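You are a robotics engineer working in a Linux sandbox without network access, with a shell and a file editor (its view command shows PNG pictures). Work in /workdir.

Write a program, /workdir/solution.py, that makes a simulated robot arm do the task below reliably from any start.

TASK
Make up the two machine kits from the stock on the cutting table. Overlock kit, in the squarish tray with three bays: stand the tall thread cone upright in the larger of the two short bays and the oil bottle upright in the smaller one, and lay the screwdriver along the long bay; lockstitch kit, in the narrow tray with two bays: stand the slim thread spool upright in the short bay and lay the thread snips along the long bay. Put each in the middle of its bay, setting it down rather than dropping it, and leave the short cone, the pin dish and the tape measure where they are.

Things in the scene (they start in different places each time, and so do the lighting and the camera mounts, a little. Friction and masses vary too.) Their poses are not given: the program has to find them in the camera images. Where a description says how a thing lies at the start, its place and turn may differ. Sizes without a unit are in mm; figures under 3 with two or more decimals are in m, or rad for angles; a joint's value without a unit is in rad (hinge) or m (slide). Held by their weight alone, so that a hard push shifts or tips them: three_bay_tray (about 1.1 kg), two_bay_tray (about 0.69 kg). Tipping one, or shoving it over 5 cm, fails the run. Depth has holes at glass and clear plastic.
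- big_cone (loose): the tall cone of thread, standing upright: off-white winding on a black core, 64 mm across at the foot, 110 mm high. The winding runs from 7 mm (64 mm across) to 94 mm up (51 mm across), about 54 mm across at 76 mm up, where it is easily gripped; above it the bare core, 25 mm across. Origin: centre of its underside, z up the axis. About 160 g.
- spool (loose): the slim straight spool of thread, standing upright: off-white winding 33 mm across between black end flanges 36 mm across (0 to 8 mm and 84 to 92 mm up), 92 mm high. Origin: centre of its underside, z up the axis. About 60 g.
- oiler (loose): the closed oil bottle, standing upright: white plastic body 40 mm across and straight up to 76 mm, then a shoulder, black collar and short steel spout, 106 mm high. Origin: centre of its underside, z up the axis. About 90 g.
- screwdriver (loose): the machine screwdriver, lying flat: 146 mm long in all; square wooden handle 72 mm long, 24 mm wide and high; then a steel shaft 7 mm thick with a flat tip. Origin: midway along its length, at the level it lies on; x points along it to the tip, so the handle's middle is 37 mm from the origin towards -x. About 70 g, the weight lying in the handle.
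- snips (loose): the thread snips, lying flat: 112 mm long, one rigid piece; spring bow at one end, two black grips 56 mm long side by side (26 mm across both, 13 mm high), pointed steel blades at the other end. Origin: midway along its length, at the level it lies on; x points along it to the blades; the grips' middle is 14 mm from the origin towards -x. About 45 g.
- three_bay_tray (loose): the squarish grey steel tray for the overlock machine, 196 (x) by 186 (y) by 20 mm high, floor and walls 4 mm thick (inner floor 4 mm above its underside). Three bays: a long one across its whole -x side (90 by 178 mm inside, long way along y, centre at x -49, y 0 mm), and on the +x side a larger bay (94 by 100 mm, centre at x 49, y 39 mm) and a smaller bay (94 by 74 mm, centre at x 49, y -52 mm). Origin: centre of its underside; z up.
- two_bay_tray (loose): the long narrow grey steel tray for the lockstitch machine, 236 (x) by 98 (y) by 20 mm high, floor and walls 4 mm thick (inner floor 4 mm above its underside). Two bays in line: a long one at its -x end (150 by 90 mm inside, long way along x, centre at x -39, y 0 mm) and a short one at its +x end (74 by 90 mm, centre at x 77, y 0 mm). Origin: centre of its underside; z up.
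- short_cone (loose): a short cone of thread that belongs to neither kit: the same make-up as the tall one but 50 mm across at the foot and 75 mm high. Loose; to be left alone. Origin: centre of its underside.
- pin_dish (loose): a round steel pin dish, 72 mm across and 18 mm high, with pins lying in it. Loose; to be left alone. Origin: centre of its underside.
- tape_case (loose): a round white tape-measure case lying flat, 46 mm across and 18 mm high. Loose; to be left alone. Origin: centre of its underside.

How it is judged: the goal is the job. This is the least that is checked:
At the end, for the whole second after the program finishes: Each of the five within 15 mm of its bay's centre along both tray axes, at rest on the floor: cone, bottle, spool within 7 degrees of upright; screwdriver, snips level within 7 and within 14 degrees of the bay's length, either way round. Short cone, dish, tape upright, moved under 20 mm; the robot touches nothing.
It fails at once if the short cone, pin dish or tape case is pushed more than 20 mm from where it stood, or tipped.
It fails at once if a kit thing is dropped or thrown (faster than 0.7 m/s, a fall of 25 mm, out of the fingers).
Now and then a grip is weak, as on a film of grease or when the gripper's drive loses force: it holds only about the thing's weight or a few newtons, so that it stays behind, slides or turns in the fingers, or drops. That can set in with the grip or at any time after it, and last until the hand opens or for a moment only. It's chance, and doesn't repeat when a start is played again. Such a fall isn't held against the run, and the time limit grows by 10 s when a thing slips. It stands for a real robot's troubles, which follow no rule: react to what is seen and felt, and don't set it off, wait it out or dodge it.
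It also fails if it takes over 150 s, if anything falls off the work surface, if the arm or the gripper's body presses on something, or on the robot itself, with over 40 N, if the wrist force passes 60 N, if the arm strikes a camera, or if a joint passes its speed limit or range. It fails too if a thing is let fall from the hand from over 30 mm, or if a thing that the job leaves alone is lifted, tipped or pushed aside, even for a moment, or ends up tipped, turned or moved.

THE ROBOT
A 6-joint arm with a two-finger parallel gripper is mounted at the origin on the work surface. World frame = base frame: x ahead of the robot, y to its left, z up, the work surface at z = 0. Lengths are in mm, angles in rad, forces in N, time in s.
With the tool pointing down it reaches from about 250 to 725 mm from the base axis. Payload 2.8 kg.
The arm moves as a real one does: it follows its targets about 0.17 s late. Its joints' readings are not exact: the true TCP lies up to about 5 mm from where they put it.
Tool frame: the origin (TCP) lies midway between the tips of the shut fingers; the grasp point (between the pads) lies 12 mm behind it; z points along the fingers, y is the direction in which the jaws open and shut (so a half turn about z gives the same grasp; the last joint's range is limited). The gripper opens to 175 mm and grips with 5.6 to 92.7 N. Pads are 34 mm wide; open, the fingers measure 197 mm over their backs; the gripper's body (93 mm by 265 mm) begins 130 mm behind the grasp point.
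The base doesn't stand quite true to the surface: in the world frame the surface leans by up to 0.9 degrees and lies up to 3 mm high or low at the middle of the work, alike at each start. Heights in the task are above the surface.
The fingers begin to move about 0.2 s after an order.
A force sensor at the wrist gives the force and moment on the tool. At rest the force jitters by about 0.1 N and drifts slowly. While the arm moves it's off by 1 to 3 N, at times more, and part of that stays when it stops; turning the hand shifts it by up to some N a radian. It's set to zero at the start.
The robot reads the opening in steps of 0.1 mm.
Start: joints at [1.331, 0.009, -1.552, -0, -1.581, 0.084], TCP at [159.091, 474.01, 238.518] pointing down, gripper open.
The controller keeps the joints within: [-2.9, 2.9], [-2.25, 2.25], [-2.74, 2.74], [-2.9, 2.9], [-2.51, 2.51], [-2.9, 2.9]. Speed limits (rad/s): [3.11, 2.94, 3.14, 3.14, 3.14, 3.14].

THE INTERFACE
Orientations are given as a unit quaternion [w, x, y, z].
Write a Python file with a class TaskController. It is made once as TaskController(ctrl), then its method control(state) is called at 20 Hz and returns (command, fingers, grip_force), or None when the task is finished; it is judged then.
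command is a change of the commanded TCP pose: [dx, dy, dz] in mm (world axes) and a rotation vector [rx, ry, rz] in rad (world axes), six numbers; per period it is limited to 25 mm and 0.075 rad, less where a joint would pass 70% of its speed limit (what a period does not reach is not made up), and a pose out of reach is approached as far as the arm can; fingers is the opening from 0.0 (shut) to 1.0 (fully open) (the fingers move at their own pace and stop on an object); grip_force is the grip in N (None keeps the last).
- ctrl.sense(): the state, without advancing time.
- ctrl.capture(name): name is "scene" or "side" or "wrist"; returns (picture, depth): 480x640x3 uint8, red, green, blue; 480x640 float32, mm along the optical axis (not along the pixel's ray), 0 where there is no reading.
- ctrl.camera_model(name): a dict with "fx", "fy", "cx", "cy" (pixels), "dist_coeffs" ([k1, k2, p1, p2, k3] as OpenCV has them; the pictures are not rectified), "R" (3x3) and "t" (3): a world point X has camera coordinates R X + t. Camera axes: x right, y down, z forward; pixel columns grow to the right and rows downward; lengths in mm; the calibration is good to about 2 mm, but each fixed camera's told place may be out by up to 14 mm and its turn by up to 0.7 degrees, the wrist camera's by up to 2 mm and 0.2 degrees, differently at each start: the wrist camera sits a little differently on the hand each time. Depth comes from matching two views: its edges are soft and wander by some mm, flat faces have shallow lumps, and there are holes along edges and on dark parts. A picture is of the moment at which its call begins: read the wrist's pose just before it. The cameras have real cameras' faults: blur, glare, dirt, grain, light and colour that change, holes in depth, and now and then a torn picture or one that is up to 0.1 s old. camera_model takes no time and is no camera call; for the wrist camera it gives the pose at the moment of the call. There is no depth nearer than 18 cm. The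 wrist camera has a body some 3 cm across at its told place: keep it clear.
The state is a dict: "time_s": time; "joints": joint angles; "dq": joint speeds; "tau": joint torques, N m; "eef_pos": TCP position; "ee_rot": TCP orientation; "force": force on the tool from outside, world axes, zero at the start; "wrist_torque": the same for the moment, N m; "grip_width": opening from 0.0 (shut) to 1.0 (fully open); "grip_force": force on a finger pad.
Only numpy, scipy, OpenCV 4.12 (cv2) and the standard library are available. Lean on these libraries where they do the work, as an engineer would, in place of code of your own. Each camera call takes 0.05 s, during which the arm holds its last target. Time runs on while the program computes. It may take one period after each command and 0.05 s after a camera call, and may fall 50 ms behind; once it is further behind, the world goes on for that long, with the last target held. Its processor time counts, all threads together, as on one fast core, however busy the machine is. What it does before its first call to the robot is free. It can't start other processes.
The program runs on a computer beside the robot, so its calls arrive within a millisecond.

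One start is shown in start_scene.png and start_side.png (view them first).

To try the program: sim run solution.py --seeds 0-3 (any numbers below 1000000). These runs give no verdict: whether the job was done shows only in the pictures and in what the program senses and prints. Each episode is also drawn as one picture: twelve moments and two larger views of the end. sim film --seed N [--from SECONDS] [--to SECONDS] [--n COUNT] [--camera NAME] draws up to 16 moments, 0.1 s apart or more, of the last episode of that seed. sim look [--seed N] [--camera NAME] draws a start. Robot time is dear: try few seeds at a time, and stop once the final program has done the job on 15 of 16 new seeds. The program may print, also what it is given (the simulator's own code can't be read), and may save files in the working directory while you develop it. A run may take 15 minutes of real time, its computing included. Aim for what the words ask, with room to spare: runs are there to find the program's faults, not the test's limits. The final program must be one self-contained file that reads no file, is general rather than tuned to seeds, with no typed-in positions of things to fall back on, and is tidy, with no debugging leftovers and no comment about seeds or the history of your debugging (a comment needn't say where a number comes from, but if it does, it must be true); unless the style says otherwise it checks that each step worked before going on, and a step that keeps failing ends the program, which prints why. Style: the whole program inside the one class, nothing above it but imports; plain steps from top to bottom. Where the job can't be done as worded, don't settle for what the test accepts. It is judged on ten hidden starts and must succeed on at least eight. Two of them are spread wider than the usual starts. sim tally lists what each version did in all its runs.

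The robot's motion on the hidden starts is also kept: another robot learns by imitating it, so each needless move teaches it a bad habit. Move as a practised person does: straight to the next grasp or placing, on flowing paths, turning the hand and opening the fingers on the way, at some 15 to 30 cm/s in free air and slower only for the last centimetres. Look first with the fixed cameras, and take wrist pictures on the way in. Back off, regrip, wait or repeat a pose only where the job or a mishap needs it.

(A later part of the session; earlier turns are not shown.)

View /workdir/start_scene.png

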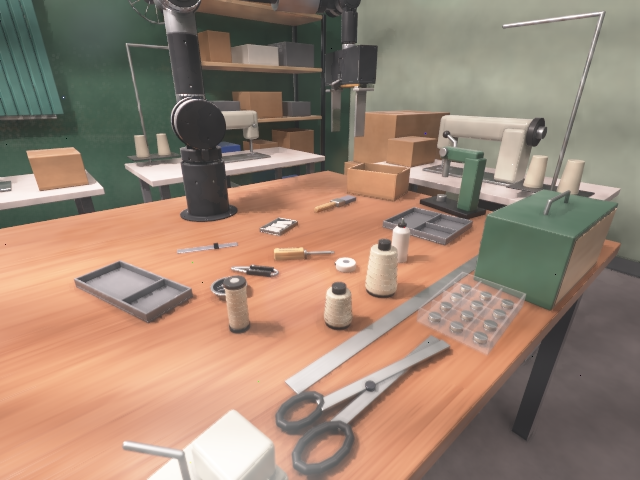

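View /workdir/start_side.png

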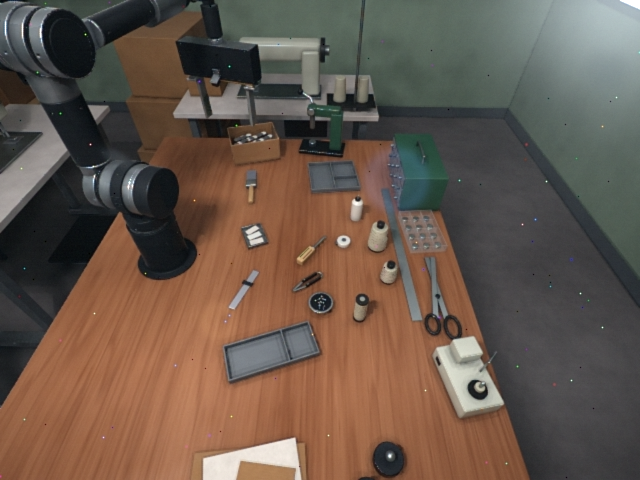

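```bash
cd /workdir; python3 - <<'E'
import re
s=open('solution.py').read()
def sub(a,b,new):
    global s
    i=s.index(a); j=s.index(b,i); s=s[:i]+new+s[j:]
def rep(a,b):
    global s
    assert a in s,a
    s=s.replace(a,b)
s=re.sub(r'\n *self\.(last_\w+|misfit) = [^\n]*','',s)
rep('"""Make up the overlock kit and the lockstitch kit from the stock on the cutting table."""\n','')
rep('''"""Finds things by fitting their shapes to depth pictures, then picks and places each.

''','''"""Makes up the overlock kit and the lockstitch kit from the stock on the cutting table.

    Things are found by fitting their shapes to depth pictures: first from the fixed cameras, then
    from the wrist as the hand moves. The steps are generators that yield one command a period.

''')
rep("lifting = self.held and self.near_source(8) and clock < descent","lifting = self.held and clock < descent and self.lifted() < 35")
rep('''    def near_source(self, distance):
        return np.linalg.norm(self.state["eef_pos"][:2] - self.held.source[:2]) < distance
''','''    def lifted(self):
        """How far the hand has come since it closed."""
        return np.linalg.norm(self.state["eef_pos"] - self.held.source)
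''')
rep("source=pose,","source=pose[:3],")
rep("if self.near_source(25):","if self.lifted() < 50:")
rep("self.plan(goal, opening or self.width(), subject is not None)","self.plan(goal, opening or self.width(), subject)")
rep("def plan(self, goal, opening, descend):","def plan(self, goal, opening, subject):")
sub("        for i, share in enumerate(shares):","        outline = np.c_",'''        regrip = subject and not subject.fixes and not self.held and length < 8
        if not regrip:
            for i, share in enumerate(shares):
                pose = start + share * change
                turned = points @ self.rotation(*pose[3:]).T
                clear = np.max(obstacles[self.cell(turned + pose[:3])] - turned[:, 2]) + self.table_z(pose) + 28
                needed[i] = max(needed[i], clear)
            needed[0] = max(needed[0], start[2] + (70 if self.held else 0))
            needed[-1] = max(needed[-1], goal[2] + (55 if subject else 0))
        if not subject:
            goal = np.r_[goal[:2], needed[-1], goal[3:]]
''')
rep("return times, poses, across, times[max(np.argmax(path[:, 0] > length - 3), path[:, 1].argmax())]",
    "descent = 0 if regrip else times[max(np.argmax(path[:, 0] > length - 3), path[:, 1].argmax())]\n        return times, poses, across, descent")
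rep("to_picture -= clock < times[-1] - 0.15","to_picture -= clock < times[-1] - 0.15 or not ready")
rep("share = np.full(5, min(1.3 * clock / (descent + 1e-3), 1))","share = np.full(5, min(1.3 * clock / descent, 1) if descent else 1.0)")
rep('''        good = (depth > 0) & (cv2.dilate(depth, None) - nearest < edge)
''','''        blind = cv2.dilate(cv2.erode((depth == 0).astype(np.uint8), None), None, iterations=3)
        good = (depth > 0) & (blind == 0) & (cv2.dilate(depth, None) - nearest < edge)
''')
rep('''        return np.where(np.isnan(self.near_map), self.far_map, self.near_map)''','''        """The wrist camera's map where it has one, except under tall clutter, which may overhang."""
        return np.where(np.isnan(self.near_map) | (self.far_map > 125), self.far_map, self.near_map)''')
rep('''        np.copyto(height_map, highest, where=highest > -10)''','''        np.copyto(height_map[1:-1, 1:-1], highest[1:-1, 1:-1], where=highest[1:-1, 1:-1] > -10)''')
rep('''        enough = 0.15 if "tray" in thing.name else 0.5
''','''        standing = thing.round and self.upright(thing)
        enough = 0.15 if "tray" in thing.name else 0.35 if standing else 0.5
''')
rep('''            return
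        standing = thing.round and self.upright(thing)
''','''            return
''')
sub("        spots = []\n","        for i, j in zip(*linear",'''        spots, misfit = [], np.zeros((len(standing), len(standing) + 2))
        for j in range(misfit.shape[1]):
            best = np.unravel_index(scores.argmin(), self.GRID)
            spots.append(np.r_[self.cells[best], 0])
            misfit[:, j] = 15 * scores[best]
            scores[np.linalg.norm(self.cells - self.cells[best], axis=2) < 45] = 9
        places = {}
        for j, spot in enumerate(spots):
            for view in (scene, side):
                high = view.points[view.points[:, 2] > 35]
                high = high[np.linalg.norm(high[:, :2] - spot[:2], axis=1) < 55]
                for i, thing in enumerate(standing):
                    _, places[i, j] = self.fit(thing, np.eye(3), spot, high, self.ON_TABLE, 25)
                    own = high[np.linalg.norm(high[:, :2] - places[i, j][:2], axis=1) < 36]
                    gaps = np.abs(self.distance(thing, own - places[i, j])[0])
                    misfit[i, j] += (np.minimum(gaps, 8).sum() + 80) / (len(own) + 10)
''')
rep('''        for _ in range(6):
            yield self.command(pose)
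''','''        for _ in range(6):
            yield self.command(pose)
        if np.abs((self.hand_pose() - self.target) * (1, 1, 1, 200, 200)).max() > 12:
            self.target = self.hand_pose()      # the arm had not been able to follow
''')
open('solution.py','w').write(s)
E
cat -n solution.py | sed -n 1,470p
```

```bash
cd /workdir; sleep 1; cat -n solution.py | sed -n '470,$p'
```

```text
     1	from functools import partial
     2	from types import SimpleNamespace
     3	
     4	import cv2
     5	import numpy as np
     6	from scipy import fft
     7	from scipy.ndimage import gaussian_filter1d
     8	from scipy.optimize import linear_sum_assignment
     9	from scipy.spatial import ConvexHull
    10	from scipy.spatial.transform import Rotation
    11	
    12	
    13	class TaskController:
    14	    """Makes up the overlock kit and the lockstitch kit from the stock on the cutting table.
    15	
    16	    Things are found by fitting their shapes to depth pictures: first from the fixed cameras, then
    17	    from the wrist as the hand moves. The steps are generators that yield one command a period.
    18	
    19	    Units are mm, rad, N and s. A hand pose is (x, y, z, yaw, pitch) of the TCP, where pitch
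    20	    leans the hand about the jaws' axis. A thing's pose is (R, p), with p[2] measured from the
    21	    table; its `ground` is the world z of the table under it.
    22	    """
    23	
    24	    # Shapes: ("round", z0, z1, r0, r1) or ("bar", end, end, width, z0, z1).
    25	    SHAPES = {
    26	        "cone": [("round", 0, 94, 32.5, 25.5), ("round", 94, 110, 12.5, 12.5)],
    27	        "spool": [("round", 0, 8, 18, 18), ("round", 8, 84, 16.5, 16.5), ("round", 84, 92, 18, 18)],
    28	        "bottle": [("round", 0, 76, 20, 20), ("round", 76, 86, 20, 9.5),
    29	                   ("round", 86, 94, 9.5, 9.5), ("round", 94, 106, 3, 2)],
    30	        "short cone": [("round", 0, 63, 25.5, 20), ("round", 63, 75, 11, 11)],
    31	        "screwdriver": [("bar", (-73, 0), (-1, 0), 24, 0, 24), ("bar", (-1, 0), (73, 0), 7, 8.5, 15.5)],
    32	        "snips": [part for s in (1, -1) for part in (
    33	            ("bar", (-42, 10 * s), (14, 10 * s), 6, 0, 13), ("bar", (14, 10 * s), (56, s), 6, 0, 7),
    34	            ("bar", (-42, 11 * s), (-55, 4 * s), 4, 0, 7))],
    35	        "square tray": [("bar", (x, -93), (x, 93), 4, 0, 20) for x in (-96, -1, 96)]
    36	        + [("bar", (x, y), (98, y), 4, 0, 20) for x, y in ((-98, -91), (0, -13), (-98, 91))],
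    37	        "narrow tray": [("bar", (x, -49), (x, 49), 4, 0, 20) for x in (-116, 38, 116)]
    38	        + [("bar", (-118, y), (118, y), 4, 0, 20) for y in (-47, 47)],
    39	    }
    40	    # Kit: grasp point on the thing, width there, tray, centre of the bay, heading of the bay.
    41	    KIT = {
    42	        "cone": ((0, 0, 72), 56, "square tray", (49, 39), 0),
    43	        "bottle": ((0, 0, 58), 40, "square tray", (49, -52), 0),
    44	        "spool": ((0, 0, 62), 35, "narrow tray", (77, 0), 0),
    45	        "screwdriver": ((-33, 0, 12), 24, "square tray", (-49, 0), np.pi / 2),
    46	        "snips": ((-11, 0, 6), 26, "narrow tray", (-39, 0), 0),
    47	    }
    48	    PERIOD = 0.05
    49	    TRAY_FLOOR = 4.0
    50	    FULL_OPENING = 175.0
    51	    GRIP = 18.0                 # holds the heaviest thing, yet lets it slide if it is pressed down
    52	    TIP_GAP = 3.5               # fingertips stay this far above the floor
    53	    OVER_WALL = 23.5            # fingertips at this height clear a tray's walls
    54	    CELL, CORNER, GRID = 3.0, np.array([0.0, -720.0]), (320, 480)     # height maps of the table
    55	    REACH = 780.0               # things are looked for no farther from the base
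    56	    SPEED, CREEP, ACCEL = 250.0, 12.0, 600.0
    57	    TURN_RADIUS = 240.0         # a turn of 1 rad takes as long as a move of this length
    58	    ON_TABLE, ANY_WAY = [0, 1, 5], [0, 1, 2, 3, 4, 5]   # freedoms of a fit
    59	    TRIES = 6
    60	    DROPPED, SLIPPED, BUMPED = "lost from the fingers", "slipped on lifting", "bumped into something"
    61	    NOT_SEEN = "not where it was thought to be"
    62	
    63	    def __init__(self, ctrl):
    64	        cv2.setNumThreads(1)
    65	        self.ctrl = ctrl
    66	        self.things = {name: self.model(name) for name in self.SHAPES}
    67	        self.trays = [self.things["square tray"], self.things["narrow tray"]]
    68	        self.kit = [self.things[name] for name in self.KIT]
    69	        self.cells = np.moveaxis(np.indices(self.GRID), 0, -1) * self.CELL + self.CORNER
    70	        self.far_map = np.full(self.GRID, np.nan, np.float32)       # from the side camera
    71	        self.near_map = np.full(self.GRID, np.nan, np.float32)      # from the wrist camera
    72	        self.side_error = np.zeros(2)
    73	        self.plane = np.zeros(3)
    74	        self.rays = {}
    75	        self.held = None
    76	        self.opening = self.FULL_OPENING
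    77	        self.steps = self.run()
    78	
    79	    def control(self, state):
    80	        self.state = state
    81	        try:
    82	            return next(self.steps, None)
    83	        except RuntimeError as reason:
    84	            print("Stopped:", reason)
    85	            return None
    86	
    87	    # ------------------------------------------------------------------ the job
    88	
    89	    def run(self):
    90	        self.target = self.hand_pose()
    91	        self.force = self.state["force"]
    92	        self.survey()
    93	        while True:
    94	            thing = self.next_thing()
    95	            if thing is None:
    96	                yield from self.rise_and_look(110)
    97	                if self.next_thing() is None:
    98	                    print("Both kits are made up.")
    99	                    return
   100	                continue
   101	            thing.tries += 1
   102	            if thing.tries > self.TRIES:
   103	                raise RuntimeError(f"the {thing.name} is not in its bay after {self.TRIES} tries")
   104	            if thing.p is None:
   105	                yield from self.look_for(thing)
   106	            mishap = yield from self.pick(thing)
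   107	            if not mishap:
   108	                mishap = yield from self.place(thing)
   109	            if mishap:
   110	                print(f"{thing.name}: {mishap}")
   111	
   112	    def survey(self):
   113	        """Find the trays and the standing things with the fixed cameras."""
   114	        side, scene = self.view("side", 3), self.view("scene")
   115	        self.draw(self.far_map, side.points)
   116	        self.find_trays()
   117	        standing = [t for t in self.things.values() if t.round]
   118	        scores = self.match([t.stances[0] for t in standing])[0]
   119	        spots, misfit = [], np.zeros((len(standing), len(standing) + 2))
   120	        for j in range(misfit.shape[1]):
   121	            best = np.unravel_index(scores.argmin(), self.GRID)
   122	            spots.append(np.r_[self.cells[best], 0])
   123	            misfit[:, j] = 15 * scores[best]
   124	            scores[np.linalg.norm(self.cells - self.cells[best], axis=2) < 45] = 9
   125	        places = {}
   126	        for j, spot in enumerate(spots):
   127	            for view in (scene, side):
   128	                high = view.points[view.points[:, 2] > 35]
   129	                high = high[np.linalg.norm(high[:, :2] - spot[:2], axis=1) < 55]
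   130	                for i, thing in enumerate(standing):
   131	                    _, places[i, j] = self.fit(thing, np.eye(3), spot, high, self.ON_TABLE, 25)
   132	                    own = high[np.linalg.norm(high[:, :2] - places[i, j][:2], axis=1) < 36]
   133	                    gaps = np.abs(self.distance(thing, own - places[i, j])[0])
   134	                    misfit[i, j] += (np.minimum(gaps, 8).sum() + 80) / (len(own) + 10)
   135	        for i, j in zip(*linear_sum_assignment(misfit)):
   136	            self.put(standing[i], np.eye(3), places[i, j])
   137	        for thing in self.kit:
   138	            if not thing.round:
   139	                self.search(thing)
   140	
   141	    def next_thing(self):
   142	        """The nearest thing not yet in its bay; tall ones first, as they are in the fingers' way."""
   143	        todo = [t for t in self.kit if not self.in_bay(t)]
   144	        todo = [t for t in todo if t.round] or todo
   145	        unsure = [t for t in todo if not (t.round or t.fixes or t.tries)]
   146	        if unsure:
   147	            self.draw(self.far_map, self.view("side").points)
   148	        for thing in unsure:
   149	            thing.p = None
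   150	            self.search(thing)
   151	        return min(todo, default=None,
   152	                   key=lambda t: 0 if t.p is None else np.linalg.norm(t.p[:2] - self.target[:2]))
   153	
   154	    def pick(self, thing):
   155	        """Go to the thing and close on it. Returns what went wrong, or None."""
   156	        grasp = self.choose(self.grasps(thing), thing)
   157	        if grasp is None:
   158	            above = np.r_[(thing.p + thing.R @ thing.centre)[:2], 150, self.target[3], 0]
   159	            if self.slack(above[None]) < 0.1:
   160	                raise RuntimeError(f"the {thing.name} is out of reach")
   161	            yield from self.travel(lambda: above)
   162	            self.look()
   163	            return "no room for the fingers"
   164	        mishap = yield from self.travel(grasp.aim, thing, grasp.opening)
   165	        if mishap:
   166	            yield from self.stop()
   167	            if mishap == self.NOT_SEEN:
   168	                thing.p = None
   169	            return mishap
   170	        self.opening = 0.0
   171	        yield from self.wait_for_fingers()
   172	        if abs(self.width() - thing.width) > 8:
   173	            yield from self.let_go(grasp.opening)
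   174	            self.put(thing, thing.R, thing.p, thing.fallen)
   175	            return "not gripped as expected"
   176	        self.take(thing)
   177	        return None
   178	
   179	    def place(self, thing):
   180	        """Carry the held thing to its bay and set it down. Returns what went wrong, or None."""
   181	        for _ in range(3):
   182	            placing = self.choose(self.placings(thing))
   183	            if placing:
   184	                mishap = yield from self.travel(placing.aim, self.things[thing.tray])
   185	            else:
   186	                aside = self.aside_pose(thing)
   187	                mishap = yield from self.travel(lambda: aside)
   188	            if mishap in (self.BUMPED, self.SLIPPED):
   189	                yield from self.stop()
   190	                self.look()
   191	            if mishap in (None, self.SLIPPED):
   192	                yield from self.set_down()
   193	            if self.lost_grip():
   194	                yield from self.give_up_grip(thing)
   195	                return self.DROPPED
   196	            if self.hand_pose()[2] < self.landing_height() + 10:
   197	                yield from self.release(thing)
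   198	                return mishap if placing else "laid aside, to be gripped afresh"
   199	            self.held.slipped, self.held.width = False, self.width()
   200	        raise RuntimeError(f"the {thing.name} cannot be set down in the {thing.tray} ({mishap})")
   201	
   202	    def look_for(self, thing):
   203	        """Find a thing that has fallen, or that was not where it was expected."""
   204	        yield from self.rise_and_look(160)
   205	        last = np.full(3, np.inf)
   206	        for attempt in range(16):
   207	            thing.p = None
   208	            self.near_map[:] = np.nan
   209	            self.draw(self.far_map, self.view("side", 3).points)
   210	            self.look()
   211	            if self.search(thing, fallen=True):
   212	                middle = thing.p + thing.R @ thing.centre
   213	                if np.linalg.norm(middle - last) < 8:       # it has stopped rolling
   214	                    return
   215	                last = middle
   216	            elif attempt % 2:
   217	                centre = np.mean([t.p for t in self.resting()], axis=0)
   218	                above = np.r_[centre[:2] * 0.85, 260, 0, 0]
   219	                yield from self.travel(lambda: above, opening=self.FULL_OPENING)
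   220	            yield self.command(self.target)
   221	        raise RuntimeError(f"the {thing.name} is not to be seen")
   222	
   223	    def rise_and_look(self, height):
   224	        """Lift the hand clear and see that what was put down has stayed there."""
   225	        above = self.target * (1, 1, 1, 1, 0)
   226	        above[2] = max(above[2], self.table_z(above) + height)
   227	        yield from self.travel(lambda: above)
   228	        for _ in range(4):
   229	            if all(t.fixes or t.p is None for t in self.kit):
   230	                break
   231	            yield self.command(self.target)
   232	            self.look()
   233	
   234	    # ------------------------------------------------------------------ grasps and placings
   235	
   236	    def upright(self, thing):
   237	        return thing.R[2, 2] > 0.9
   238	
   239	    def bay(self, thing):
   240	        """Centre of the floor of the thing's bay, and the heading of the bay's length."""
   241	        tray = self.things[thing.tray]
   242	        centre = tray.p + tray.R @ np.r_[thing.bay, self.TRAY_FLOOR]
   243	        return centre, self.heading(tray.R[:, 0]) + thing.bay_heading
   244	
   245	    def in_bay(self, thing):
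   246	        if thing.p is None:
   247	            return False
   248	        centre, heading = self.bay(thing)
   249	        askew = 0 if thing.round else self.nearest_half_turn(self.heading(thing.R[:, 0]) - heading, 0)
   250	        return (np.linalg.norm(thing.p - centre) < 10 and abs(askew) < 0.15
   251	                and thing.R[2, 2] > np.cos(0.1))
   252	
   253	    def grasps(self, thing):
   254	        """The ways of gripping the thing, each with a cost for being less sure than the best."""
   255	        standing = thing.round and self.upright(thing)
   256	        if standing:
   257	            ways = [(0, 0, 0, 0)]       # lean of the hand, shift along the thing, least height, cost
   258	        elif thing.round:
   259	            ways = [(lean, shift, 0, cost + shift / 30) for lean, cost in ((0.8, 0), (0.55, 1)) for shift in (0, 15)]
   260	            ways += [(0, shift, least, 6 + least / 8) for shift in (0, -25, 12) for least in (0, self.OVER_WALL)]
   261	        else:
   262	            ways = [(0, shift, 0, abs(shift) / 6) for shift in (0, -14, 14)]
   263	            if thing.p[2] + thing.height > self.OVER_WALL + 4:
   264	                ways.append((0, 0, self.OVER_WALL, 8))
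   265	        yaws = self.yaws(None if standing else self.heading(thing.R[:, thing.long_axis]))
   266	        return [SimpleNamespace(aim=partial(self.grasp_pose, thing, yaw, *way), opening=thing.width + 2 * gap,
   267	                                cost=cost + gap_cost)
   268	                for yaw in yaws for *way, cost in ways
   269	                for gap, gap_cost in ((14, 0), (10, 0.6), (7, 2))]
   270	
   271	    def placings(self, thing):
   272	        """The ways of holding the hand over the bay; none if it would have to lean too far."""
   273	        options = [SimpleNamespace(aim=partial(self.place_pose, thing, yaw), opening=thing.width + 18, cost=0)
   274	                   for yaw in self.yaws(None if thing.round else self.bay(thing)[1])]
   275	        return options if abs(options[0].aim()[4]) < 1.15 else []
   276	
   277	    def yaws(self, along):
   278	        """Turns of the hand worth trying: either way along a heading, or all round if there is none."""
   279	        if along is None:
   280	            return self.target[3] + np.radians(np.arange(-180, 181, 15))
   281	        return self.nearest_half_turn(along, self.target[3]) + np.pi * np.arange(-1, 2)
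   282	
   283	    def grasp_pose(self, thing, yaw, lean, shift, least_height):
   284	        """Hand pose for a grasp. Leaning towards a fallen thing's top lets the hand stand it up."""
   285	        point, pitch = thing.p + thing.R @ thing.grip, 0.0
   286	        if not (thing.round and self.upright(thing)):
   287	            axis = thing.R[:, thing.long_axis]
   288	            point = thing.p + axis * 0.55 * thing.height if thing.round else point
   289	            point = point + shift * axis
   290	            yaw = self.nearest_half_turn(self.heading(axis), yaw)
   291	            pitch = -lean * np.sign(np.cos(yaw - self.heading(axis)))
   292	        tcp = point + 12 * self.rotation(yaw, pitch)[:, 2]
   293	        tcp[2] = max(tcp[2], least_height, self.floor(tcp[None])[0] + self.TIP_GAP + 17 * abs(np.sin(pitch)))
   294	        return np.r_[tcp[:2], tcp[2] + thing.ground, yaw, pitch]
   295	
   296	    def place_pose(self, thing, yaw):
   297	        """Hand pose that has the held thing level, just above the middle of its bay."""
   298	        centre, heading = self.bay(thing)
   299	        R, p = self.held.R, self.held.p
   300	        pitch = np.arctan2(R[0, 2], -R[2, 2])
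   301	        if not thing.round:
   302	            yaw = self.nearest_half_turn(heading - self.heading(self.rotation(0, pitch) @ R[:, 0]), yaw)
   303	        tcp = centre - self.rotation(yaw, pitch) @ p
   304	        tcp[2] = max(tcp[2], centre[2] + 17 * abs(np.sin(pitch))) + 2
   305	        return np.r_[tcp[:2], tcp[2] + self.things[thing.tray].ground, yaw, pitch]
   306	
   307	    def aside_pose(self, thing):
   308	        """Hand pose for laying the held thing on a clear patch of table, well within reach."""
   309	        known = self.grow(np.isfinite(self.heights()).astype(np.uint8), 6) > 0
   310	        clear = known & (self.obstacles() == 0) & (self.floor_map() == 0)
   311	        room = self.CELL * cv2.distanceTransform(clear.astype(np.uint8), cv2.DIST_L2, 3)
   312	        merit = (np.minimum(room, 110) - 0.1 * np.linalg.norm(self.cells - self.target[:2], axis=2)
   313	                 - np.maximum(np.abs(np.linalg.norm(self.cells, axis=2) - 510) - 90, 0))
   314	        spot = self.cells[np.unravel_index(merit.argmax(), self.GRID)]
   315	        axis = self.held.R[:, thing.long_axis]
   316	        yaw = self.heading(spot) + np.copysign(np.pi / 2, self.target[3] - self.heading(spot))
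   317	        return np.r_[spot, 0, yaw, np.clip(np.arctan(axis[2] / (axis[0] + 1e-9)), -0.8, 0.8)]
   318	
   319	    def choose(self, options, subject=None):
   320	        """The free and reachable option with the most room and the least turning, if there is one.
   321	
   322	        The camera sees farthest along the jaws' axis, so that is best kept along the way between the trays.
   323	        """
   324	        obstacles = self.obstacles(without=subject)
   325	        margins = (0, 3, 6, 9, 12)
   326	        grown = [self.grow(obstacles, margin) for margin in margins]
   327	        lane = self.heading(self.trays[0].p - self.trays[1].p)
   328	        free = []
   329	        for option in options:
   330	            pose = option.aim()
   331	            points = self.hand_points(option.opening) @ self.rotation(*pose[3:]).T + pose[:3]
   332	            cells, heights = self.cell(points), points[:, 2] - self.table_z(pose)
   333	            tight = [np.any((g[cells] > 0) & (g[cells] + 1.0 * m > heights)) for g, m in zip(grown, margins)]
   334	            turn, twist = abs(pose[3] - self.target[3]), abs(pose[3] - self.heading(pose))
   335	            option.cost += (np.dot(tight[1:], (8, 3, 0.8, 0.3)) + 0.6 * turn + max(twist - 1.8, 0)
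   336	                            + 1.3 * max(abs(np.cos(pose[3] - lane)), 0.3))
   337	            if not tight[0]:
   338	                free.append(option)
   339	        free.sort(key=lambda option: option.cost)
   340	        for least_slack in (0.3, 0.1):
   341	            for option in free:
   342	                if self.slack(np.linspace(self.target, option.aim(), 12)[1:]) > least_slack:
   343	                    return option
   344	        return None
   345	
   346	    def take(self, thing):
   347	        """Note how the thing sits in the fingers, which have centred and squared it."""
   348	        self.erase(thing)
   349	        thing.background = self.grow(self.obstacles(without=thing), 9)
   350	        pose = self.hand_pose()
   351	        tool = self.rotation(*pose[3:])
   352	        R, p = tool.T @ thing.R, tool.T @ (thing.p + (0, 0, thing.ground) - pose[:3])
   353	        grip = (p + R @ thing.grip) * (1, 0, 1)
   354	        axis = R[:, thing.long_axis]
   355	        R = Rotation.align_vectors(axis * (1, 0, 1), axis)[0].as_matrix() @ R
   356	        self.held = SimpleNamespace(thing=thing, R=R, p=grip - R @ thing.grip, width=self.width(),
   357	                                    source=pose[:3], slipped=False, seen=True)
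   358	
   359	    def slipping(self):
   360	        return self.held.slipped or self.width() < self.held.width - 1 or self.state["grip_force"] < self.GRIP / 3
   361	
   362	    def lost_grip(self):
   363	        return self.width() < 3
   364	
   365	    def give_up_grip(self, thing):
   366	        """Open the empty fingers. A thing lost on lifting is first sought where it stood."""
   367	        if self.lifted() < 50:
   368	            self.put(thing, thing.R, thing.p, thing.fallen)
   369	        else:
   370	            thing.p = None
   371	        self.held = None
   372	        yield from self.let_go(thing.width + 28)
   373	
   374	    def release(self, thing):
   375	        """Open the fingers on a thing that stands on its own."""
   376	        pose = self.hand_pose()
   377	        tool = self.rotation(*pose[3:])
   378	        R, p = tool @ self.held.R, pose[:3] + tool @ self.held.p
   379	        if R[2, 2] > 0.97:
   380	            R = Rotation.align_vectors((0, 0, 1), R[:, 2])[0].as_matrix() @ R
   381	            self.put(thing, R, np.r_[p[:2], self.floor(p[None])[0]])
   382	        else:
   383	            self.put(thing, R, p - (0, 0, self.table_z(p)), fallen=True)
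   384	        self.held = None
   385	        yield from self.let_go(thing.width + 18)
   386	
   387	    # ------------------------------------------------------------------ motion
   388	
   389	    def travel(self, aim, subject=None, opening=None):
   390	        """Move on one flowing path to the pose aim(), which wrist pictures refine on the way.
   391	
   392	        The hand goes down only once `subject` has been seen. Returns what went wrong, or None.
   393	        """
   394	        goal = aim()
   395	        times, poses, across, descent = self.plan(goal, opening or self.width(), subject)
   396	        correction, pose = np.zeros(5), self.target
   397	        clock, pace, waited, last = 0.0, 1.0, 0.0, self.state["time_s"] - self.PERIOD
   398	        to_picture = 5
   399	        while True:
   400	            lifting = self.held and clock < descent and self.lifted() < 35
   401	            if to_picture == 0:
   402	                self.look()
   403	                urgent = lifting or (subject and not subject.fixes and clock > descent - 0.8)
   404	                to_picture = 2 if urgent else 5
   405	            if self.held and self.lost_grip():
   406	                return self.DROPPED
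   407	            if lifting and self.slipping():
   408	                return self.SLIPPED
   409	            if clock > 0.3 and self.bumped():
   410	                return self.BUMPED
   411	            if subject and (subject.p is None or waited > 2.5):
   412	                return self.NOT_SEEN
   413	
   414	            # Follow the aim as it is refined, and ease off before the descent until all is ready.
   415	            error = aim() - goal - correction
   416	            correction += np.clip(0.4 * error, (-4, -4, -4, -0.03, -0.03), (4, 4, 6, 0.03, 0.03))
   417	            ready = not subject or clock > descent or (
   418	                subject.fixes and np.abs(error * (1, 1, 0, 80, 80)).max() < 6
   419	                and abs(self.width() - (opening or self.width())) < 4)
   420	            pace = min(pace + 0.25, 1 if ready else (descent - clock) / 0.25, 1)
   421	            step, last = min(self.state["time_s"] - last, 2 * self.PERIOD), self.state["time_s"]
   422	            waited += (1 - pace) * step
   423	            if np.abs((pose - self.target) * (1, 1, 1, 200, 200)).max() < 8:
   424	                clock += pace * step
   425	            if opening and (waited or np.interp(clock, times, across) > 0.1):
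   426	                self.opening = opening
   427	
   428	            # A picture holds the target for a period: make up half of that before it, half after.
   429	            to_picture -= clock < times[-1] - 0.15 or not ready
   430	            moment = clock + (pace * self.PERIOD / 2 if to_picture == 0 else 0)
   431	            share = np.full(5, min(1.3 * clock / descent, 1) if descent else 1.0)
   432	            if self.held and correction[2] > 0:
   433	                share[2] = min(clock / 0.6, 1)
   434	            pose = np.array([np.interp(moment, times, column) for column in poses.T]) + share * correction
   435	            yield self.command(pose)
   436	            if clock >= times[-1] and np.abs(self.target - pose).max() < 0.01 and np.abs(error).max() < 1:
   437	                return None
   438	
   439	    def lifted(self):
   440	        """How far the hand has come since it closed."""
   441	        return np.linalg.norm(self.state["eef_pos"] - self.held.source)
   442	
   443	    def bumped(self):
   444	        force = self.state["force"]
   445	        return np.linalg.norm(force - self.force) > 10 and np.linalg.norm(force) > np.linalg.norm(self.force)
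   446	
   447	    def plan(self, goal, opening, subject):
   448	        """A timed path: up as far as needed, straight across and down, with its corners rounded.
   449	
   450	        Returns the times, the poses, how far across (0 to 1) each is, and when the descent begins.
   451	        """
   452	        start = self.target
   453	        change = goal - start
   454	        length = max(np.hypot(*change[:2]), self.TURN_RADIUS * np.hypot(*change[3:]), 1.0)
   455	        shares = np.linspace(0, 1, int(length / 10) + 2)
   456	        points = self.hand_points(*np.linspace(self.width() + 14, opening, 4))
   457	        if self.held:
   458	            points = np.vstack([points, self.held.thing.outline @ self.held.R.T + self.held.p])
   459	        obstacles = self.grow(self.obstacles(), 21)
   460	        needed = start[2] + shares * change[2]
   461	        regrip = subject and not subject.fixes and not self.held and length < 8
   462	        if not regrip:
   463	            for i, share in enumerate(shares):
   464	                pose = start + share * change
   465	                turned = points @ self.rotation(*pose[3:]).T
   466	                clear = np.max(obstacles[self.cell(turned + pose[:3])] - turned[:, 2]) + self.table_z(pose) + 28
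   467	                needed[i] = max(needed[i], clear)
   468	            needed[0] = max(needed[0], start[2] + (70 if self.held else 0))
   469	            needed[-1] = max(needed[-1], goal[2] + (55 if subject else 0))
   470	        if not subject:
```

```text
   470	        if not subject:
   471	            goal = np.r_[goal[:2], needed[-1], goal[3:]]
   472	        outline = np.c_[shares * length, needed]
   473	        hull = ConvexHull(np.vstack([outline, (length / 2, -1e4)])).vertices
   474	        corners = np.vstack([(0, start[2]), outline[np.sort(hull)[:-1]], (length, goal[2])])
   475	
   476	        along = np.r_[0, np.cumsum(np.linalg.norm(np.diff(corners, axis=0), axis=1))]
   477	        marks = np.linspace(0, along[-1], int(along[-1] / 2) + 3)
   478	        path = np.column_stack([np.interp(marks, along, column) for column in corners.T])
   479	        padded = np.pad(path, ((40, 40), (0, 0)), "reflect", reflect_type="odd")
   480	        path = gaussian_filter1d(padded, 10, axis=0)[40:-40]
   481	
   482	        steps = np.diff(path, axis=0)
   483	        sizes = np.linalg.norm(steps, axis=1) + 1e-6
   484	        bend = np.abs(np.diff(np.unwrap(np.arctan2(steps[:, 1], steps[:, 0])))) / sizes[1:]
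   485	        speeds = np.r_[20, np.minimum(self.SPEED, np.sqrt(1.5 * self.ACCEL / (bend + 1e-6))), self.CREEP]
   486	        if self.held:       # a gentle first lift shows whether the thing comes along
   487	            speeds[marks < 24] = np.minimum(speeds[marks < 24], 65)
   488	        for i, size in enumerate(sizes):
   489	            speeds[i + 1] = min(speeds[i + 1], np.sqrt(speeds[i] ** 2 + 2 * self.ACCEL * size))
   490	        for i, size in reversed(list(enumerate(sizes))):
   491	            speeds[i] = min(speeds[i], np.sqrt(speeds[i + 1] ** 2 + 1.3 * self.ACCEL * size))
   492	        across = np.clip(path[:, 0] / length, 0, 1)
   493	        poses = start + across[:, None] * change
   494	        poses[:, 2] = path[:, 1]
   495	        times = np.r_[0, np.cumsum(2 * sizes / (speeds[1:] + speeds[:-1]))]
   496	        descent = 0 if regrip else times[max(np.argmax(path[:, 0] > length - 3), path[:, 1].argmax())]
   497	        return times, poses, across, descent
   498	
   499	    def landing_height(self):
   500	        """The TCP's z at which the held thing, or else a fingertip, meets the floor below it."""
   501	        load = self.held.thing.skin @ self.held.R.T + self.held.p
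   502	        load = np.vstack([load, self.hand_points(self.width())]) @ self.rotation(*self.target[3:]).T
   503	        foot = self.target[:3] + load[load[:, 2].argmin()]
   504	        return self.target[2] - foot[2] + self.table_z(foot) + self.floor(foot[None])[0]
   505	
   506	    def set_down(self):
   507	        """Lower the held thing, slowly at the last, until the wrist feels it land."""
   508	        landing = self.landing_height()
   509	        while self.target[2] > landing - 5 and not self.lost_grip():
   510	            speed = np.clip(6 * (self.target[2] - landing - 3), self.CREEP, 80 if self.held.seen else 20)
   511	            yield self.command(self.target - (0, 0, self.PERIOD * speed, 0, 0))
   512	            near = self.state["eef_pos"][2] < landing + 2.5
   513	            if self.state["force"][2] - self.force[2] > (1.6 if near else 5):
   514	                break
   515	        yield self.command(np.r_[self.target[:2], self.state["eef_pos"][2] + 0.7, self.target[3:]])
   516	
   517	    def stop(self):
   518	        """Halt where the hand is now, taking off any pressure."""
   519	        pose = self.hand_pose() + (0, 0, 2 * self.bumped(), 0, 0)
   520	        for _ in range(6):
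   521	            yield self.command(pose)
   522	        if np.abs((self.hand_pose() - self.target) * (1, 1, 1, 200, 200)).max() > 12:
   523	            self.target = self.hand_pose()      # the arm had not been able to follow
   524	
   525	    def let_go(self, opening):
   526	        self.opening = opening
   527	        start = self.width()
   528	        for _ in range(30):
   529	            yield self.command(self.target)
   530	            if self.width() > min(start + 2, opening - 2):
   531	                return
   532	        raise RuntimeError("the fingers do not open")
   533	
   534	    def wait_for_fingers(self):
   535	        """Wait until the closing fingers have come to rest."""
   536	        start = self.width()
   537	        for _ in range(30):
   538	            before = self.width()
   539	            yield self.command(self.target)
   540	            if self.width() < start - 2 and abs(self.width() - before) < 0.3:
   541	                return
   542	
   543	    def command(self, pose):
   544	        """One period's step of the target towards `pose`, kept within the controller's limits."""
   545	        if self.state["force"][2] > 20:     # pressing on something: go no lower
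   546	            pose = np.r_[pose[:2], max(pose[2], self.state["eef_pos"][2] + 1), pose[3:]]
   547	        step = pose - self.target
   548	        joint_step = np.ptp(self.joints(np.array([self.target, pose])), axis=0).max()
   549	        step = step / max(1, np.linalg.norm(step[:3]) / 24.5, np.hypot(*step[3:]) / 0.072, joint_step / 0.095)
   550	        turn = self.rotation(*(self.target + step)[3:]) @ self.rotation(*self.target[3:]).T
   551	        self.target = self.target + step
   552	        self.force = self.force + 0.2 * (self.state["force"] - self.force)
   553	        return (np.r_[step[:3], Rotation.from_matrix(turn).as_rotvec()],
   554	                self.opening / self.FULL_OPENING, self.GRIP)
   555	
   556	    # ------------------------------------------------------------------ the robot's geometry
   557	
   558	    def width(self):
   559	        return self.state["grip_width"] * self.FULL_OPENING
   560	
   561	    def tool(self):
   562	        return Rotation.from_quat(self.state["ee_rot"], scalar_first=True).as_matrix()
   563	
   564	    def hand_pose(self):
   565	        tool = self.tool()
   566	        yaw = np.arctan2(tool[0, 1], -tool[1, 1])
   567	        last = getattr(self, "target", [0, 0, 0, yaw])[3]
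   568	        return np.r_[self.state["eef_pos"], self.nearest_half_turn(yaw, last), np.arctan2(tool[2, 0], -tool[2, 2])]
   569	
   570	    @staticmethod
   571	    def rotation(yaw, pitch):
   572	        c, s, cp, sp = np.cos(yaw), np.sin(yaw), np.cos(pitch), np.sin(pitch)
   573	        return np.array([[c * cp, s, c * sp], [s * cp, -c, s * sp], [sp, 0, -cp]])
   574	
   575	    @staticmethod
   576	    def heading(vector):
   577	        return np.arctan2(vector[1], vector[0])
   578	
   579	    @staticmethod
   580	    def nearest_half_turn(angle, near):
   581	        return angle + np.pi * np.round((near - angle) / np.pi)
   582	
   583	    @staticmethod
   584	    def hand_points(*openings):
   585	        """Points on the fingers (at these openings), the gripper's body and the wrist, in the tool frame."""
   586	        finger = np.mgrid[-17:17:5j, 0:11:2j, -140:0:11j].reshape(3, -1).T
   587	        finger = np.vstack([finger + (0, opening / 2, 0) for opening in openings])
   588	        body = np.mgrid[-47:47:6j, -133:133:14j, -220:-142:2j].reshape(3, -1).T
   589	        wrist = np.mgrid[-50:95:4j, -50:50:3j, -450:-240:4j].reshape(3, -1).T
   590	        return np.vstack([finger, finger * (1, -1, 1), body, wrist])
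   591	
   592	    def joints(self, poses):
   593	        """Approximate joint angles along a run of poses (the small sideways offsets are left out)."""
   594	        shoulder, upper, fore, hand = 289.0, 351.4, 495.3, 406.9
   595	        tools = np.array([self.rotation(*pose[3:]) for pose in poses])
   596	        wrist = poses[:, :3] - hand * tools[:, :, 2] - (0, 0, shoulder)
   597	        span = np.clip(np.linalg.norm(wrist, axis=1), fore - upper + 1, fore + upper - 1)
   598	        elbow = np.arccos((span ** 2 - fore ** 2 - upper ** 2) / (2 * upper * fore))
   599	        slope = (np.arctan2(np.hypot(*wrist[:, :2].T), wrist[:, 2])
   600	                 + np.arccos((span ** 2 + fore ** 2 - upper ** 2) / (2 * span * fore)))
   601	        base = self.heading(wrist.T)
   602	        local = Rotation.from_euler("ZY", np.c_[base, slope]).as_matrix().transpose(0, 2, 1) @ tools
   603	        roll, twist = np.arctan2(local[:, 1, 2], local[:, 0, 2]), np.arctan2(-local[:, 2, 1], local[:, 2, 0])
   604	        return np.unwrap(np.c_[base, slope - elbow, elbow, roll, np.arccos(local[:, 2, 2]), twist], axis=0)
   605	
   606	    def slack(self, poses):
   607	        """The least distance (rad) from a joint limit or a singularity along these poses."""
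   608	        joints = self.joints(poses)
   609	        to_limits = np.array([2.9, 2.25, 2.74, 2.9, 2.51, 2.9]) - np.abs(joints)
   610	        return min(to_limits.min(), joints[:, 2].min() - 0.15, joints[:, 4].min() - 0.15)
   611	
   612	    # ------------------------------------------------------------------ seeing
   613	
   614	    def view(self, camera, count=1):
   615	        """A depth picture as points, with heights measured from the table that it shows."""
   616	        self.state = self.ctrl.sense()
   617	        lens = self.ctrl.camera_model(camera)
   618	        tool, tcp, width = self.tool(), self.state["eef_pos"], self.width()
   619	        stride, edge = (2, 22) if camera == "wrist" else (1, 45)
   620	        depths = [self.ctrl.capture(camera)[1][::stride, ::stride] for _ in range(count)]
   621	        depth = np.ascontiguousarray(np.sort(depths, axis=0)[count // 2])
   622	        self.state = self.ctrl.sense()
   623	        if camera not in self.rays:
   624	            pixels = np.mgrid[:640:stride, :480:stride].T.astype(np.float32)
   625	            matrix = np.array([[lens["fx"], 0, lens["cx"]], [0, lens["fy"], lens["cy"]], [0, 0, 1]])
   626	            flat = cv2.undistortPoints(pixels.reshape(-1, 1, 2), matrix, lens["dist_coeffs"])
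   627	            self.rays[camera] = np.dstack([flat.reshape(pixels.shape), np.ones_like(depth)])
   628	        nearest = cv2.erode(np.where(depth > 0, depth, np.float32(1e4)), None)
   629	        blind = cv2.dilate(cv2.erode((depth == 0).astype(np.uint8), None), None, iterations=3)
   630	        good = (depth > 0) & (blind == 0) & (cv2.dilate(depth, None) - nearest < edge)
   631	        points = (self.rays[camera][good] * depth[good, None] - lens["t"]) @ lens["R"]
   632	        if camera == "side":
   633	            points[:, :2] += self.side_error
   634	        in_tool = (points - tcp) @ tool
   635	        x, y, z = np.abs(in_tool[:, 0]), np.abs(in_tool[:, 1]), in_tool[:, 2]
   636	        if camera == "wrist":
   637	            keep = (x > 32) | (y < width / 2 - 3) | (y > width / 2 + 24) | (z > 8)
   638	        else:
   639	            keep = ((x > 60) | (y > width / 2 + 50) | (z > 30)) & ((x > 120) | (y > 165) | (z > -115))
   640	            keep &= points[:, 2] < 225
   641	        points, in_tool = points[keep], in_tool[keep]
   642	
   643	        table = points[::11]
   644	        table = table[(np.abs(table[:, 2] - self.table_z(table.T)) < 35)
   645	                      & (table[:, 0] > 0) & (np.hypot(*table[:, :2].T) < self.REACH)]
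   646	        terms, level = np.c_[table[:, :2], np.ones(len(table))], table[:, 2] - self.floor(table)
   647	        plane = self.plane.copy()
   648	        if len(table) > 300:
   649	            plane[2] += np.median(level - terms @ plane)
   650	            for tolerance in (10, 5, 3, 2, 2):
   651	                flat = np.abs(level - terms @ plane) < tolerance
   652	                plane = np.linalg.lstsq(terms[flat], level[flat], rcond=None)[0]
   653	        points[:, 2] -= points[:, :2] @ plane[:2] + plane[2]
   654	        return SimpleNamespace(points=points, in_tool=in_tool, plane=plane, lens=lens, stride=stride,
   655	                               depth=depth, nearest=nearest, tool=tool, tcp=tcp)
   656	
   657	    def look(self):
   658	        """Take a wrist picture and bring the map, the things and the grip up to date."""
   659	        view = self.view("wrist")
   660	        self.plane = view.plane
   661	        x, y, z = np.abs(view.in_tool[:, 0]), np.abs(view.in_tool[:, 1]), view.in_tool[:, 2]
   662	        hand = (x < 35) & (y < 115) & (z < 10)
   663	        if self.held:
   664	            load = self.held.thing.outline @ self.held.R.T + self.held.p
   665	            hand |= (x < np.abs(load[:, 0]).max() + 20) & (y < 45) & (z < load[:, 2].max() + 25)
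   666	        self.draw(self.near_map, view.points[~hand])
   667	        raised = view.points[:, 2] > 5
   668	        loose = raised.copy()
   669	        for tray in self.trays:
   670	            self.track(tray, view, view.points[raised])
   671	            loose[loose] = self.distance(tray, (view.points[loose] - tray.p) @ tray.R)[0] > 7
   672	        if self.held:
   673	            self.watch_grip(view, view.in_tool[loose & (view.points[:, 2] > 9) & (y < 35)])
   674	        for thing in self.resting():
   675	            if "tray" not in thing.name:
   676	                self.track(thing, view, view.points[loose])
   677	
   678	    def resting(self):
   679	        return [t for t in self.things.values() if t.p is not None and not (self.held and self.held.thing is t)]
   680	
   681	    def track(self, thing, view, raised):
   682	        """Refit a resting thing; its pose is the middle one of its last few fits."""
   683	        standing = thing.round and self.upright(thing)
   684	        enough = 0.15 if "tray" in thing.name else 0.35 if standing else 0.5
   685	        in_view = self.agreement(thing, thing.R, thing.p, view)[0]
   686	        if in_view < enough:
   687	            return
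   688	        points = raised[raised[:, 2] > (30 if standing else thing.base + 5)]
   689	        starts = [(thing.R, thing.p, 8)]
   690	        if not thing.fixes or thing.misses:
   691	            starts.append((thing.R, thing.p, 25))
   692	        if in_view > 0.5 and not standing and (len(thing.fixes) < 3 or thing.quality < 0.9):
   693	            half_turn, pivot = np.diag([-1.0, -1.0, 1.0]), thing.p + thing.R @ thing.centre
   694	            starts.append((half_turn @ thing.R, pivot + half_turn @ (thing.p - pivot), 20))
   695	        quality = -1
   696	        for start_R, start_p, reach in starts:
   697	            fitted = self.fit(thing, start_R, start_p, points, self.ANY_WAY if thing.fallen else self.ON_TABLE, reach)
   698	            seen, borne_out = self.agreement(thing, *fitted, view)
   699	            if seen > enough and borne_out > quality + 0.06:
   700	                (R, p), quality = fitted, borne_out
   701	            if quality < 0:
   702	                return
   703	        if quality < 0.65:
   704	            thing.misses += 1
   705	            if thing.misses >= 4 and thing.name in self.KIT:
   706	                thing.p = None
   707	            return
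   708	        if not self.side_error.any() and (standing or "tray" in thing.name):
   709	            self.side_error = (p + R @ thing.centre - thing.p - thing.R @ thing.centre)[:2]
   710	            for other in self.things.values():
   711	                if other.p is not None:
< truncated lines 243-251 >
...  720	        thing.R, thing.p, _ = thing.fixes[spread.argmin()]
   721	        thing.ground = np.median([fix[2] for fix in thing.fixes])
   722	
   723	    def watch_grip(self, view, points):
   724	        """See whether the held thing has slid or turned in the fingers."""
   725	        held, thing = self.held, self.held.thing
   726	        for drop, turn in ((0, 0), (20, 0), (40, 0), (0, 0.5), (0, -0.5), (0, 1.1), (0, -1.1)):
   727	            swing = Rotation.from_euler("y", turn).as_matrix()
   728	            R, p = self.fit(thing, swing @ held.R, swing @ (held.p + (0, 0, 12)) + (0, 0, drop - 12),
   729	                            points, [0, 2, 4] if thing.round else [2, 4], 15)
   730	            world = view.tcp + view.tool @ p
   731	            seen, quality = self.agreement(thing, view.tool @ R, world - (0, 0, self.table_z(world)), view)
   732	            moved = np.linalg.norm(p + R @ thing.grip - held.p - held.R @ thing.grip)
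   733	            turned = Rotation.from_matrix(R @ held.R.T).magnitude()
   734	            held.seen = seen > 0.3 and quality > 0.65
   735	            if held.seen:
   736	                if moved > (2 if held.slipped else 5) or turned > 0.09:
   737	                    held.R, held.p, held.slipped = R, p, True
   738	                return
   739	
   740	    def agreement(self, thing, R, p, view):
   741	        """The share of the thing's upper side that is in view, and how much of that the depth bears out."""
   742	        points = thing.skin[thing.normals @ R[2] > 0.6] @ R.T + p
   743	        points[:, 2] += points[:, :2] @ view.plane[:2] + view.plane[2]
   744	        x, y, z = (points @ view.lens["R"].T + view.lens["t"]).T
   745	        u = np.round((view.lens["fx"] * x / z + view.lens["cx"]) / view.stride).astype(int)
   746	        v = np.round((view.lens["fy"] * y / z + view.lens["cy"]) / view.stride).astype(int)
   747	        inside = (u >= 0) & (u < view.depth.shape[1]) & (v >= 0) & (v < view.depth.shape[0])
   748	        depth, nearest, z = view.depth[v[inside], u[inside]], view.nearest[v[inside], u[inside]], z[inside]
   749	        seen = depth > z - 25
   750	        hits = seen & (nearest < z + 4.5) & (depth > z - 6)
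   751	        return seen.sum() / max(len(points), 1), hits.sum() / max(seen.sum(), 1)
   752	
   753	    def fit(self, thing, R, p, points, freedoms, reach):
   754	        """Move the thing's shape onto the points within `reach` of it (robust Gauss-Newton)."""
   755	        points = points[np.abs(points - p - R @ thing.centre).max(axis=1) < thing.radius + reach]
   756	        points = points[::len(points) // 1500 + 1]
   757	        points = points[self.distance(thing, (points - p) @ R)[0] < reach]
   758	        points = points[::len(points) // 500 + 1]
   759	        for scale in np.geomspace(reach, 3, 9):
   760	            gaps, normals = self.distance(thing, (points - p) @ R)
   761	            normals, centre = normals @ R.T, p + R @ thing.centre
   762	            slopes = np.c_[normals, np.cross(points - centre, normals) / 40][:, freedoms]
   763	            weighted = slopes.T / (1 + (gaps / scale) ** 2) ** 2
   764	            step = np.zeros(6)
   765	            step[freedoms] = np.linalg.solve(weighted @ slopes + np.eye(len(freedoms)), weighted @ gaps)
   766	            turn = cv2.Rodrigues(step[3:] / 40)[0]
   767	            R, p = turn @ R, centre + step[:3] + turn @ (p - centre)
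   768	        return R, p
   769	
   770	    def find_trays(self):
   771	        """Match the trays' walls to the thin ridges in the side camera's height map."""
   772	        known, heights = np.isfinite(self.far_map).astype(np.float32), np.nan_to_num(self.far_map)
   773	        filled = cv2.GaussianBlur(np.clip(heights, 0, 20), (0, 0), 1) / (cv2.GaussianBlur(known, (0, 0), 1) + 0.02)
   774	        ridges = np.minimum(cv2.morphologyEx(filled, cv2.MORPH_TOPHAT, np.ones((9, 9))), 7)
   775	        ridges[self.grow(heights, 15) > 35] = 0
   776	        cells = self.cells[::2, ::2]
   777	        for tray in self.trays:
   778	            ridges[self.grow(self.outlines(), 15) > 0] = 0
   779	            coarse = cv2.blur(ridges, (3, 3))[::2, ::2]
   780	            contrasts = []
   781	            for stance in tray.stances:
   782	                walls, around = stance.heights[::2, ::2], self.grow(stance.window, 6)[::2, ::2]
   783	                kernel = walls / walls.sum() - around / around.sum()
   784	                contrasts.append(cv2.filter2D(coarse, -1, kernel, borderType=cv2.BORDER_CONSTANT))
   785	            contrasts = np.array(contrasts) * (np.linalg.norm(cells, axis=2) < self.REACH)
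   786	            index, row, column = np.unravel_index(contrasts.argmax(), contrasts.shape)
   787	            if contrasts.max() < 1.5:
   788	                raise RuntimeError(f"the {tray.name} is not to be seen")
   789	            self.put(tray, tray.stances[index].R, np.r_[cells[row, column], 0])
   790	
   791	    def search(self, thing, fallen=False):
   792	        """Look for a thing in the height map. Returns whether it was found."""
   793	        stances = thing.stances if fallen or not thing.round else thing.stances[:1]
   794	        scores, which = self.match(stances, thing.background, in_trays=fallen)
   795	        best = np.unravel_index(scores.argmin(), self.GRID)
   796	        if scores[best] > 0.7:
   797	            return False
   798	        stance = stances[which[best]]
   799	        p = np.r_[self.cells[best], self.floor(self.cells[best][None])[0]] + stance.offset
   800	        self.put(thing, stance.R, p, fallen)
   801	        return True
   802	
   803	    def match(self, stances, background=None, in_trays=False):
   804	        """For each cell the least misfit of the stances (0 perfect, 1 bare table), and which it is."""
   805	        heights = self.heights()
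   806	        known = np.isfinite(heights) & (self.grow(self.outlines(), 6) == 0)
   807	        if background is not None:
   808	            known &= (background == 0) | (heights > background + 10.0)
   809	        floor = self.floor_map()
   810	        top = max(stance.heights.max() for stance in stances) + 15
   811	        heights = np.where(known, np.clip(heights - floor, 0, top), 0).astype(np.float32)
   812	        known = known.astype(np.float32)
   813	        heights = known * cv2.GaussianBlur(heights, (0, 0), 0.9) / (cv2.GaussianBlur(known, (0, 0), 0.9) + 1e-3)
   814	        spectra = [fft.rfft2(a) for a in (known, heights, heights ** 2)]
   815	        best, which = np.full(self.GRID, 9.0, np.float32), np.zeros(self.GRID, int)
   816	        for index, stance in enumerate(stances):
   817	            shape = stance.heights
   818	            kernels = [fft.rfft2(a[::-1, ::-1], self.GRID) for a in (shape ** 2, shape, stance.window)]
   819	            expected = fft.irfft2(spectra[0] * kernels[0]) + 0.06 * np.sum(shape ** 2)
   820	            misfit = 1 + fft.irfft2(spectra[2] * kernels[2] - 2 * spectra[1] * kernels[1]) / expected
   821	            misfit = np.roll(misfit, -(len(shape) // 2), (0, 1))
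   822	            which[misfit < best] = index
   823	            best = np.minimum(best, misfit)
   824	        best[np.linalg.norm(self.cells, axis=2) > self.REACH] = 9
   825	        if not in_trays:
   826	            best[self.grow(floor, 15) > 0] = 9
   827	        return best, which
   828	
   829	    def put(self, thing, R, p, fallen=False):
   830	        """Take a thing to be at this pose until the wrist camera has seen it."""
   831	        thing.R, thing.p, thing.fallen, thing.fixes, thing.misses = R, p, fallen, [], 0
   832	        thing.base = self.floor(p[None])[0]
   833	        thing.ground = self.table_z(p)
   834	
   835	    # ------------------------------------------------------------------ maps of the table
   836	
   837	    def table_z(self, point):
   838	        return self.plane[0] * point[0] + self.plane[1] * point[1] + self.plane[2]
   839	
   840	    def floor(self, points):
   841	        """Height of what a thing would rest on at these places: the table or a tray's floor."""
   842	        inside = np.zeros(len(points), bool)
   843	        for tray in self.trays:
   844	            if tray.p is not None:
   845	                local = np.abs((points[:, :2] - tray.p[:2]) @ tray.R[:2, :2])
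   846	                inside |= (local[:, 0] < tray.extent[0]) & (local[:, 1] < tray.extent[1])
   847	        return self.TRAY_FLOOR * inside
   848	
   849	    def floor_map(self):
   850	        return self.floor(self.cells.reshape(-1, 2)).reshape(self.GRID)
   851	
   852	    def cell(self, points):
   853	        index = np.round((points[:, :2] - self.CORNER) / self.CELL).astype(int)
   854	        return np.clip(index[:, 0], 0, self.GRID[0] - 1), np.clip(index[:, 1], 0, self.GRID[1] - 1)
   855	
   856	    def raster(self, points):
   857	        highest = np.full(self.GRID, -np.inf, np.float32)
   858	        np.maximum.at(highest.ravel(), np.ravel_multi_index(self.cell(points), self.GRID),
   859	                      points[:, 2].astype(np.float32))
   860	        return highest
   861	
   862	    def draw(self, height_map, points):
   863	        highest = self.raster(points)
   864	        np.copyto(height_map[1:-1, 1:-1], highest[1:-1, 1:-1], where=highest[1:-1, 1:-1] > -10)
   865	
   866	    def grow(self, height_map, margin):
   867	        size = 2 * int(margin / self.CELL) + 1
   868	        return cv2.dilate(height_map, cv2.getStructuringElement(cv2.MORPH_ELLIPSE, (size, size)))
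   869	
   870	    def outlines(self, things=None):
   871	        """Height map of the resting things' shapes, or of just these things."""
   872	        things = self.resting() if things is None else things
   873	        points = np.vstack([np.zeros((0, 3))] + [t.skin @ t.R.T + t.p for t in things])
   874	        return np.clip(self.raster(points), 0, 255).astype(np.uint8)
   875	
   876	    def heights(self):
   877	        """The wrist camera's map where it has one, except under tall clutter, which may overhang."""
   878	        return np.where(np.isnan(self.near_map) | (self.far_map > 125), self.far_map, self.near_map)
   879	
   880	    def obstacles(self, without=None):
   881	        """Height map of all that stands on the table; known things are drawn from their shapes."""
   882	        seen = np.clip(np.nan_to_num(self.heights()), 0, 255).astype(np.uint8)
   883	        known = [t for t in self.resting() if t.round or t.fixes or t is without or "tray" in t.name]
   884	        seen[(seen < 10) | (self.floor_map() > 0) | (self.grow(self.outlines(known), 15) > 0)] = 0
   885	        return np.maximum(seen, self.outlines([t for t in self.resting() if t is not without]))
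   886	
   887	    def erase(self, thing):
   888	        gone = self.grow(self.outlines([thing]), 15) > 0
   889	        self.far_map[gone] = self.near_map[gone] = 0
   890	
   891	    # ------------------------------------------------------------------ shapes
   892	
   893	    def model(self, name):
   894	        """A thing's distance field, surface points and search templates."""
   895	        parts = self.SHAPES[name]
   896	        thing = SimpleNamespace(name=name, round=parts[0][0] == "round", grip=np.zeros(3),
   897	                                p=None, fixes=[], tries=0, background=None)
   898	        if name in self.KIT:
   899	            thing.grip[:], thing.width, thing.tray, thing.bay, thing.bay_heading = self.KIT[name]
   900	        thing.long_axis = 2 if thing.round else 0
   901	        half = 64 if thing.round else 150
   902	        thing.origin = np.array([-half, -half, -30.0])
   903	        grid = np.mgrid[-half:half + 1:2.0, -half:half + 1:2.0, -30:(140 if thing.round else 56):2.0]
   904	        field = np.min([self.part_distance(part, *grid) for part in parts], axis=0)
   905	        thing.field = np.stack([field, *np.gradient(field, 2.0)], axis=-1)
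   906	        slope = np.linalg.norm(thing.field[..., 1:], axis=-1)
   907	        shell = (field > -0.9) & (field < 1.2) & (slope > 0.4)
   908	        thing.normals = thing.field[shell][:, 1:] / slope[shell, None]
   909	        thing.skin = grid[:, shell].T - field[shell, None] * thing.normals
   910	        thing.outline = thing.skin[::17]
   911	        thing.extent, thing.height = thing.skin[:, :2].max(axis=0), thing.skin[:, 2].max()
   912	        thing.centre = thing.skin.mean(axis=0) if thing.round else thing.grip
   913	        thing.radius = np.linalg.norm(thing.skin - thing.centre, axis=1).max()
   914	        headings = np.radians(np.arange(0, 360, 5 if "tray" in name else 15))
   915	        turns = [Rotation.from_euler("ZY", (h, np.pi / 2 * thing.round)).as_matrix() for h in headings]
   916	        thing.stances = [self.stance(thing, R) for R in [np.eye(3)] * thing.round + turns]
   917	        return thing
   918	
   919	    @staticmethod
   920	    def part_distance(part, x, y, z):
   921	        kind, a, b, *sizes = part
   922	        if kind == "round":
   923	            beyond = [np.hypot(x, y) - np.interp(z, (a, b), sizes), np.maximum(a - z, z - b)]
   924	        else:
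   925	            length = np.hypot(b[0] - a[0], b[1] - a[1])
   926	            c, s = (b[0] - a[0]) / length, (b[1] - a[1]) / length
   927	            x, y = x - (a[0] + b[0]) / 2, y - (a[1] + b[1]) / 2
   928	            beyond = [abs(c * x + s * y) - length / 2, abs(c * y - s * x) - sizes[0] / 2,
   929	                      np.maximum(sizes[1] - z, z - sizes[2])]
   930	        return np.linalg.norm(np.maximum(beyond, 0), axis=0) + np.minimum(np.max(beyond, axis=0), 0)
   931	
   932	    def stance(self, thing, R):
   933	        """How the thing, turned by R and resting on the table, looks from above."""
   934	        points = thing.skin @ R.T
   935	        offset = -np.r_[(R @ thing.centre)[:2], points[:, 2].min()]
   936	        points = points + offset
   937	        half = 2 * int(thing.radius / self.CELL / 2) + 8
   938	        heights = np.zeros((2 * half + 1, 2 * half + 1), np.float32)
   939	        index = np.round(points[:, :2] / self.CELL).astype(int) + half
   940	        np.maximum.at(heights, tuple(index.T), points[:, 2].astype(np.float32))
   941	        window = self.grow((heights > 0).astype(np.float32), 12)
   942	        return SimpleNamespace(R=R, offset=offset, heights=cv2.GaussianBlur(heights, (0, 0), 1.1), window=window)
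   943	
   944	    @staticmethod
   945	    def distance(thing, points):
   946	        """Signed distance of points (in the thing's frame) from its surface, and the way outward."""
   947	        exact = (points - thing.origin) / 2
   948	        index = np.clip(np.round(exact).astype(int), 0, np.array(thing.field.shape[:3]) - 1)
   949	        values = thing.field[index[:, 0], index[:, 1], index[:, 2]]
   950	        return values[:, 0] + 2 * np.sum(values[:, 1:] * (exact - index), axis=1), values[:, 1:]
```

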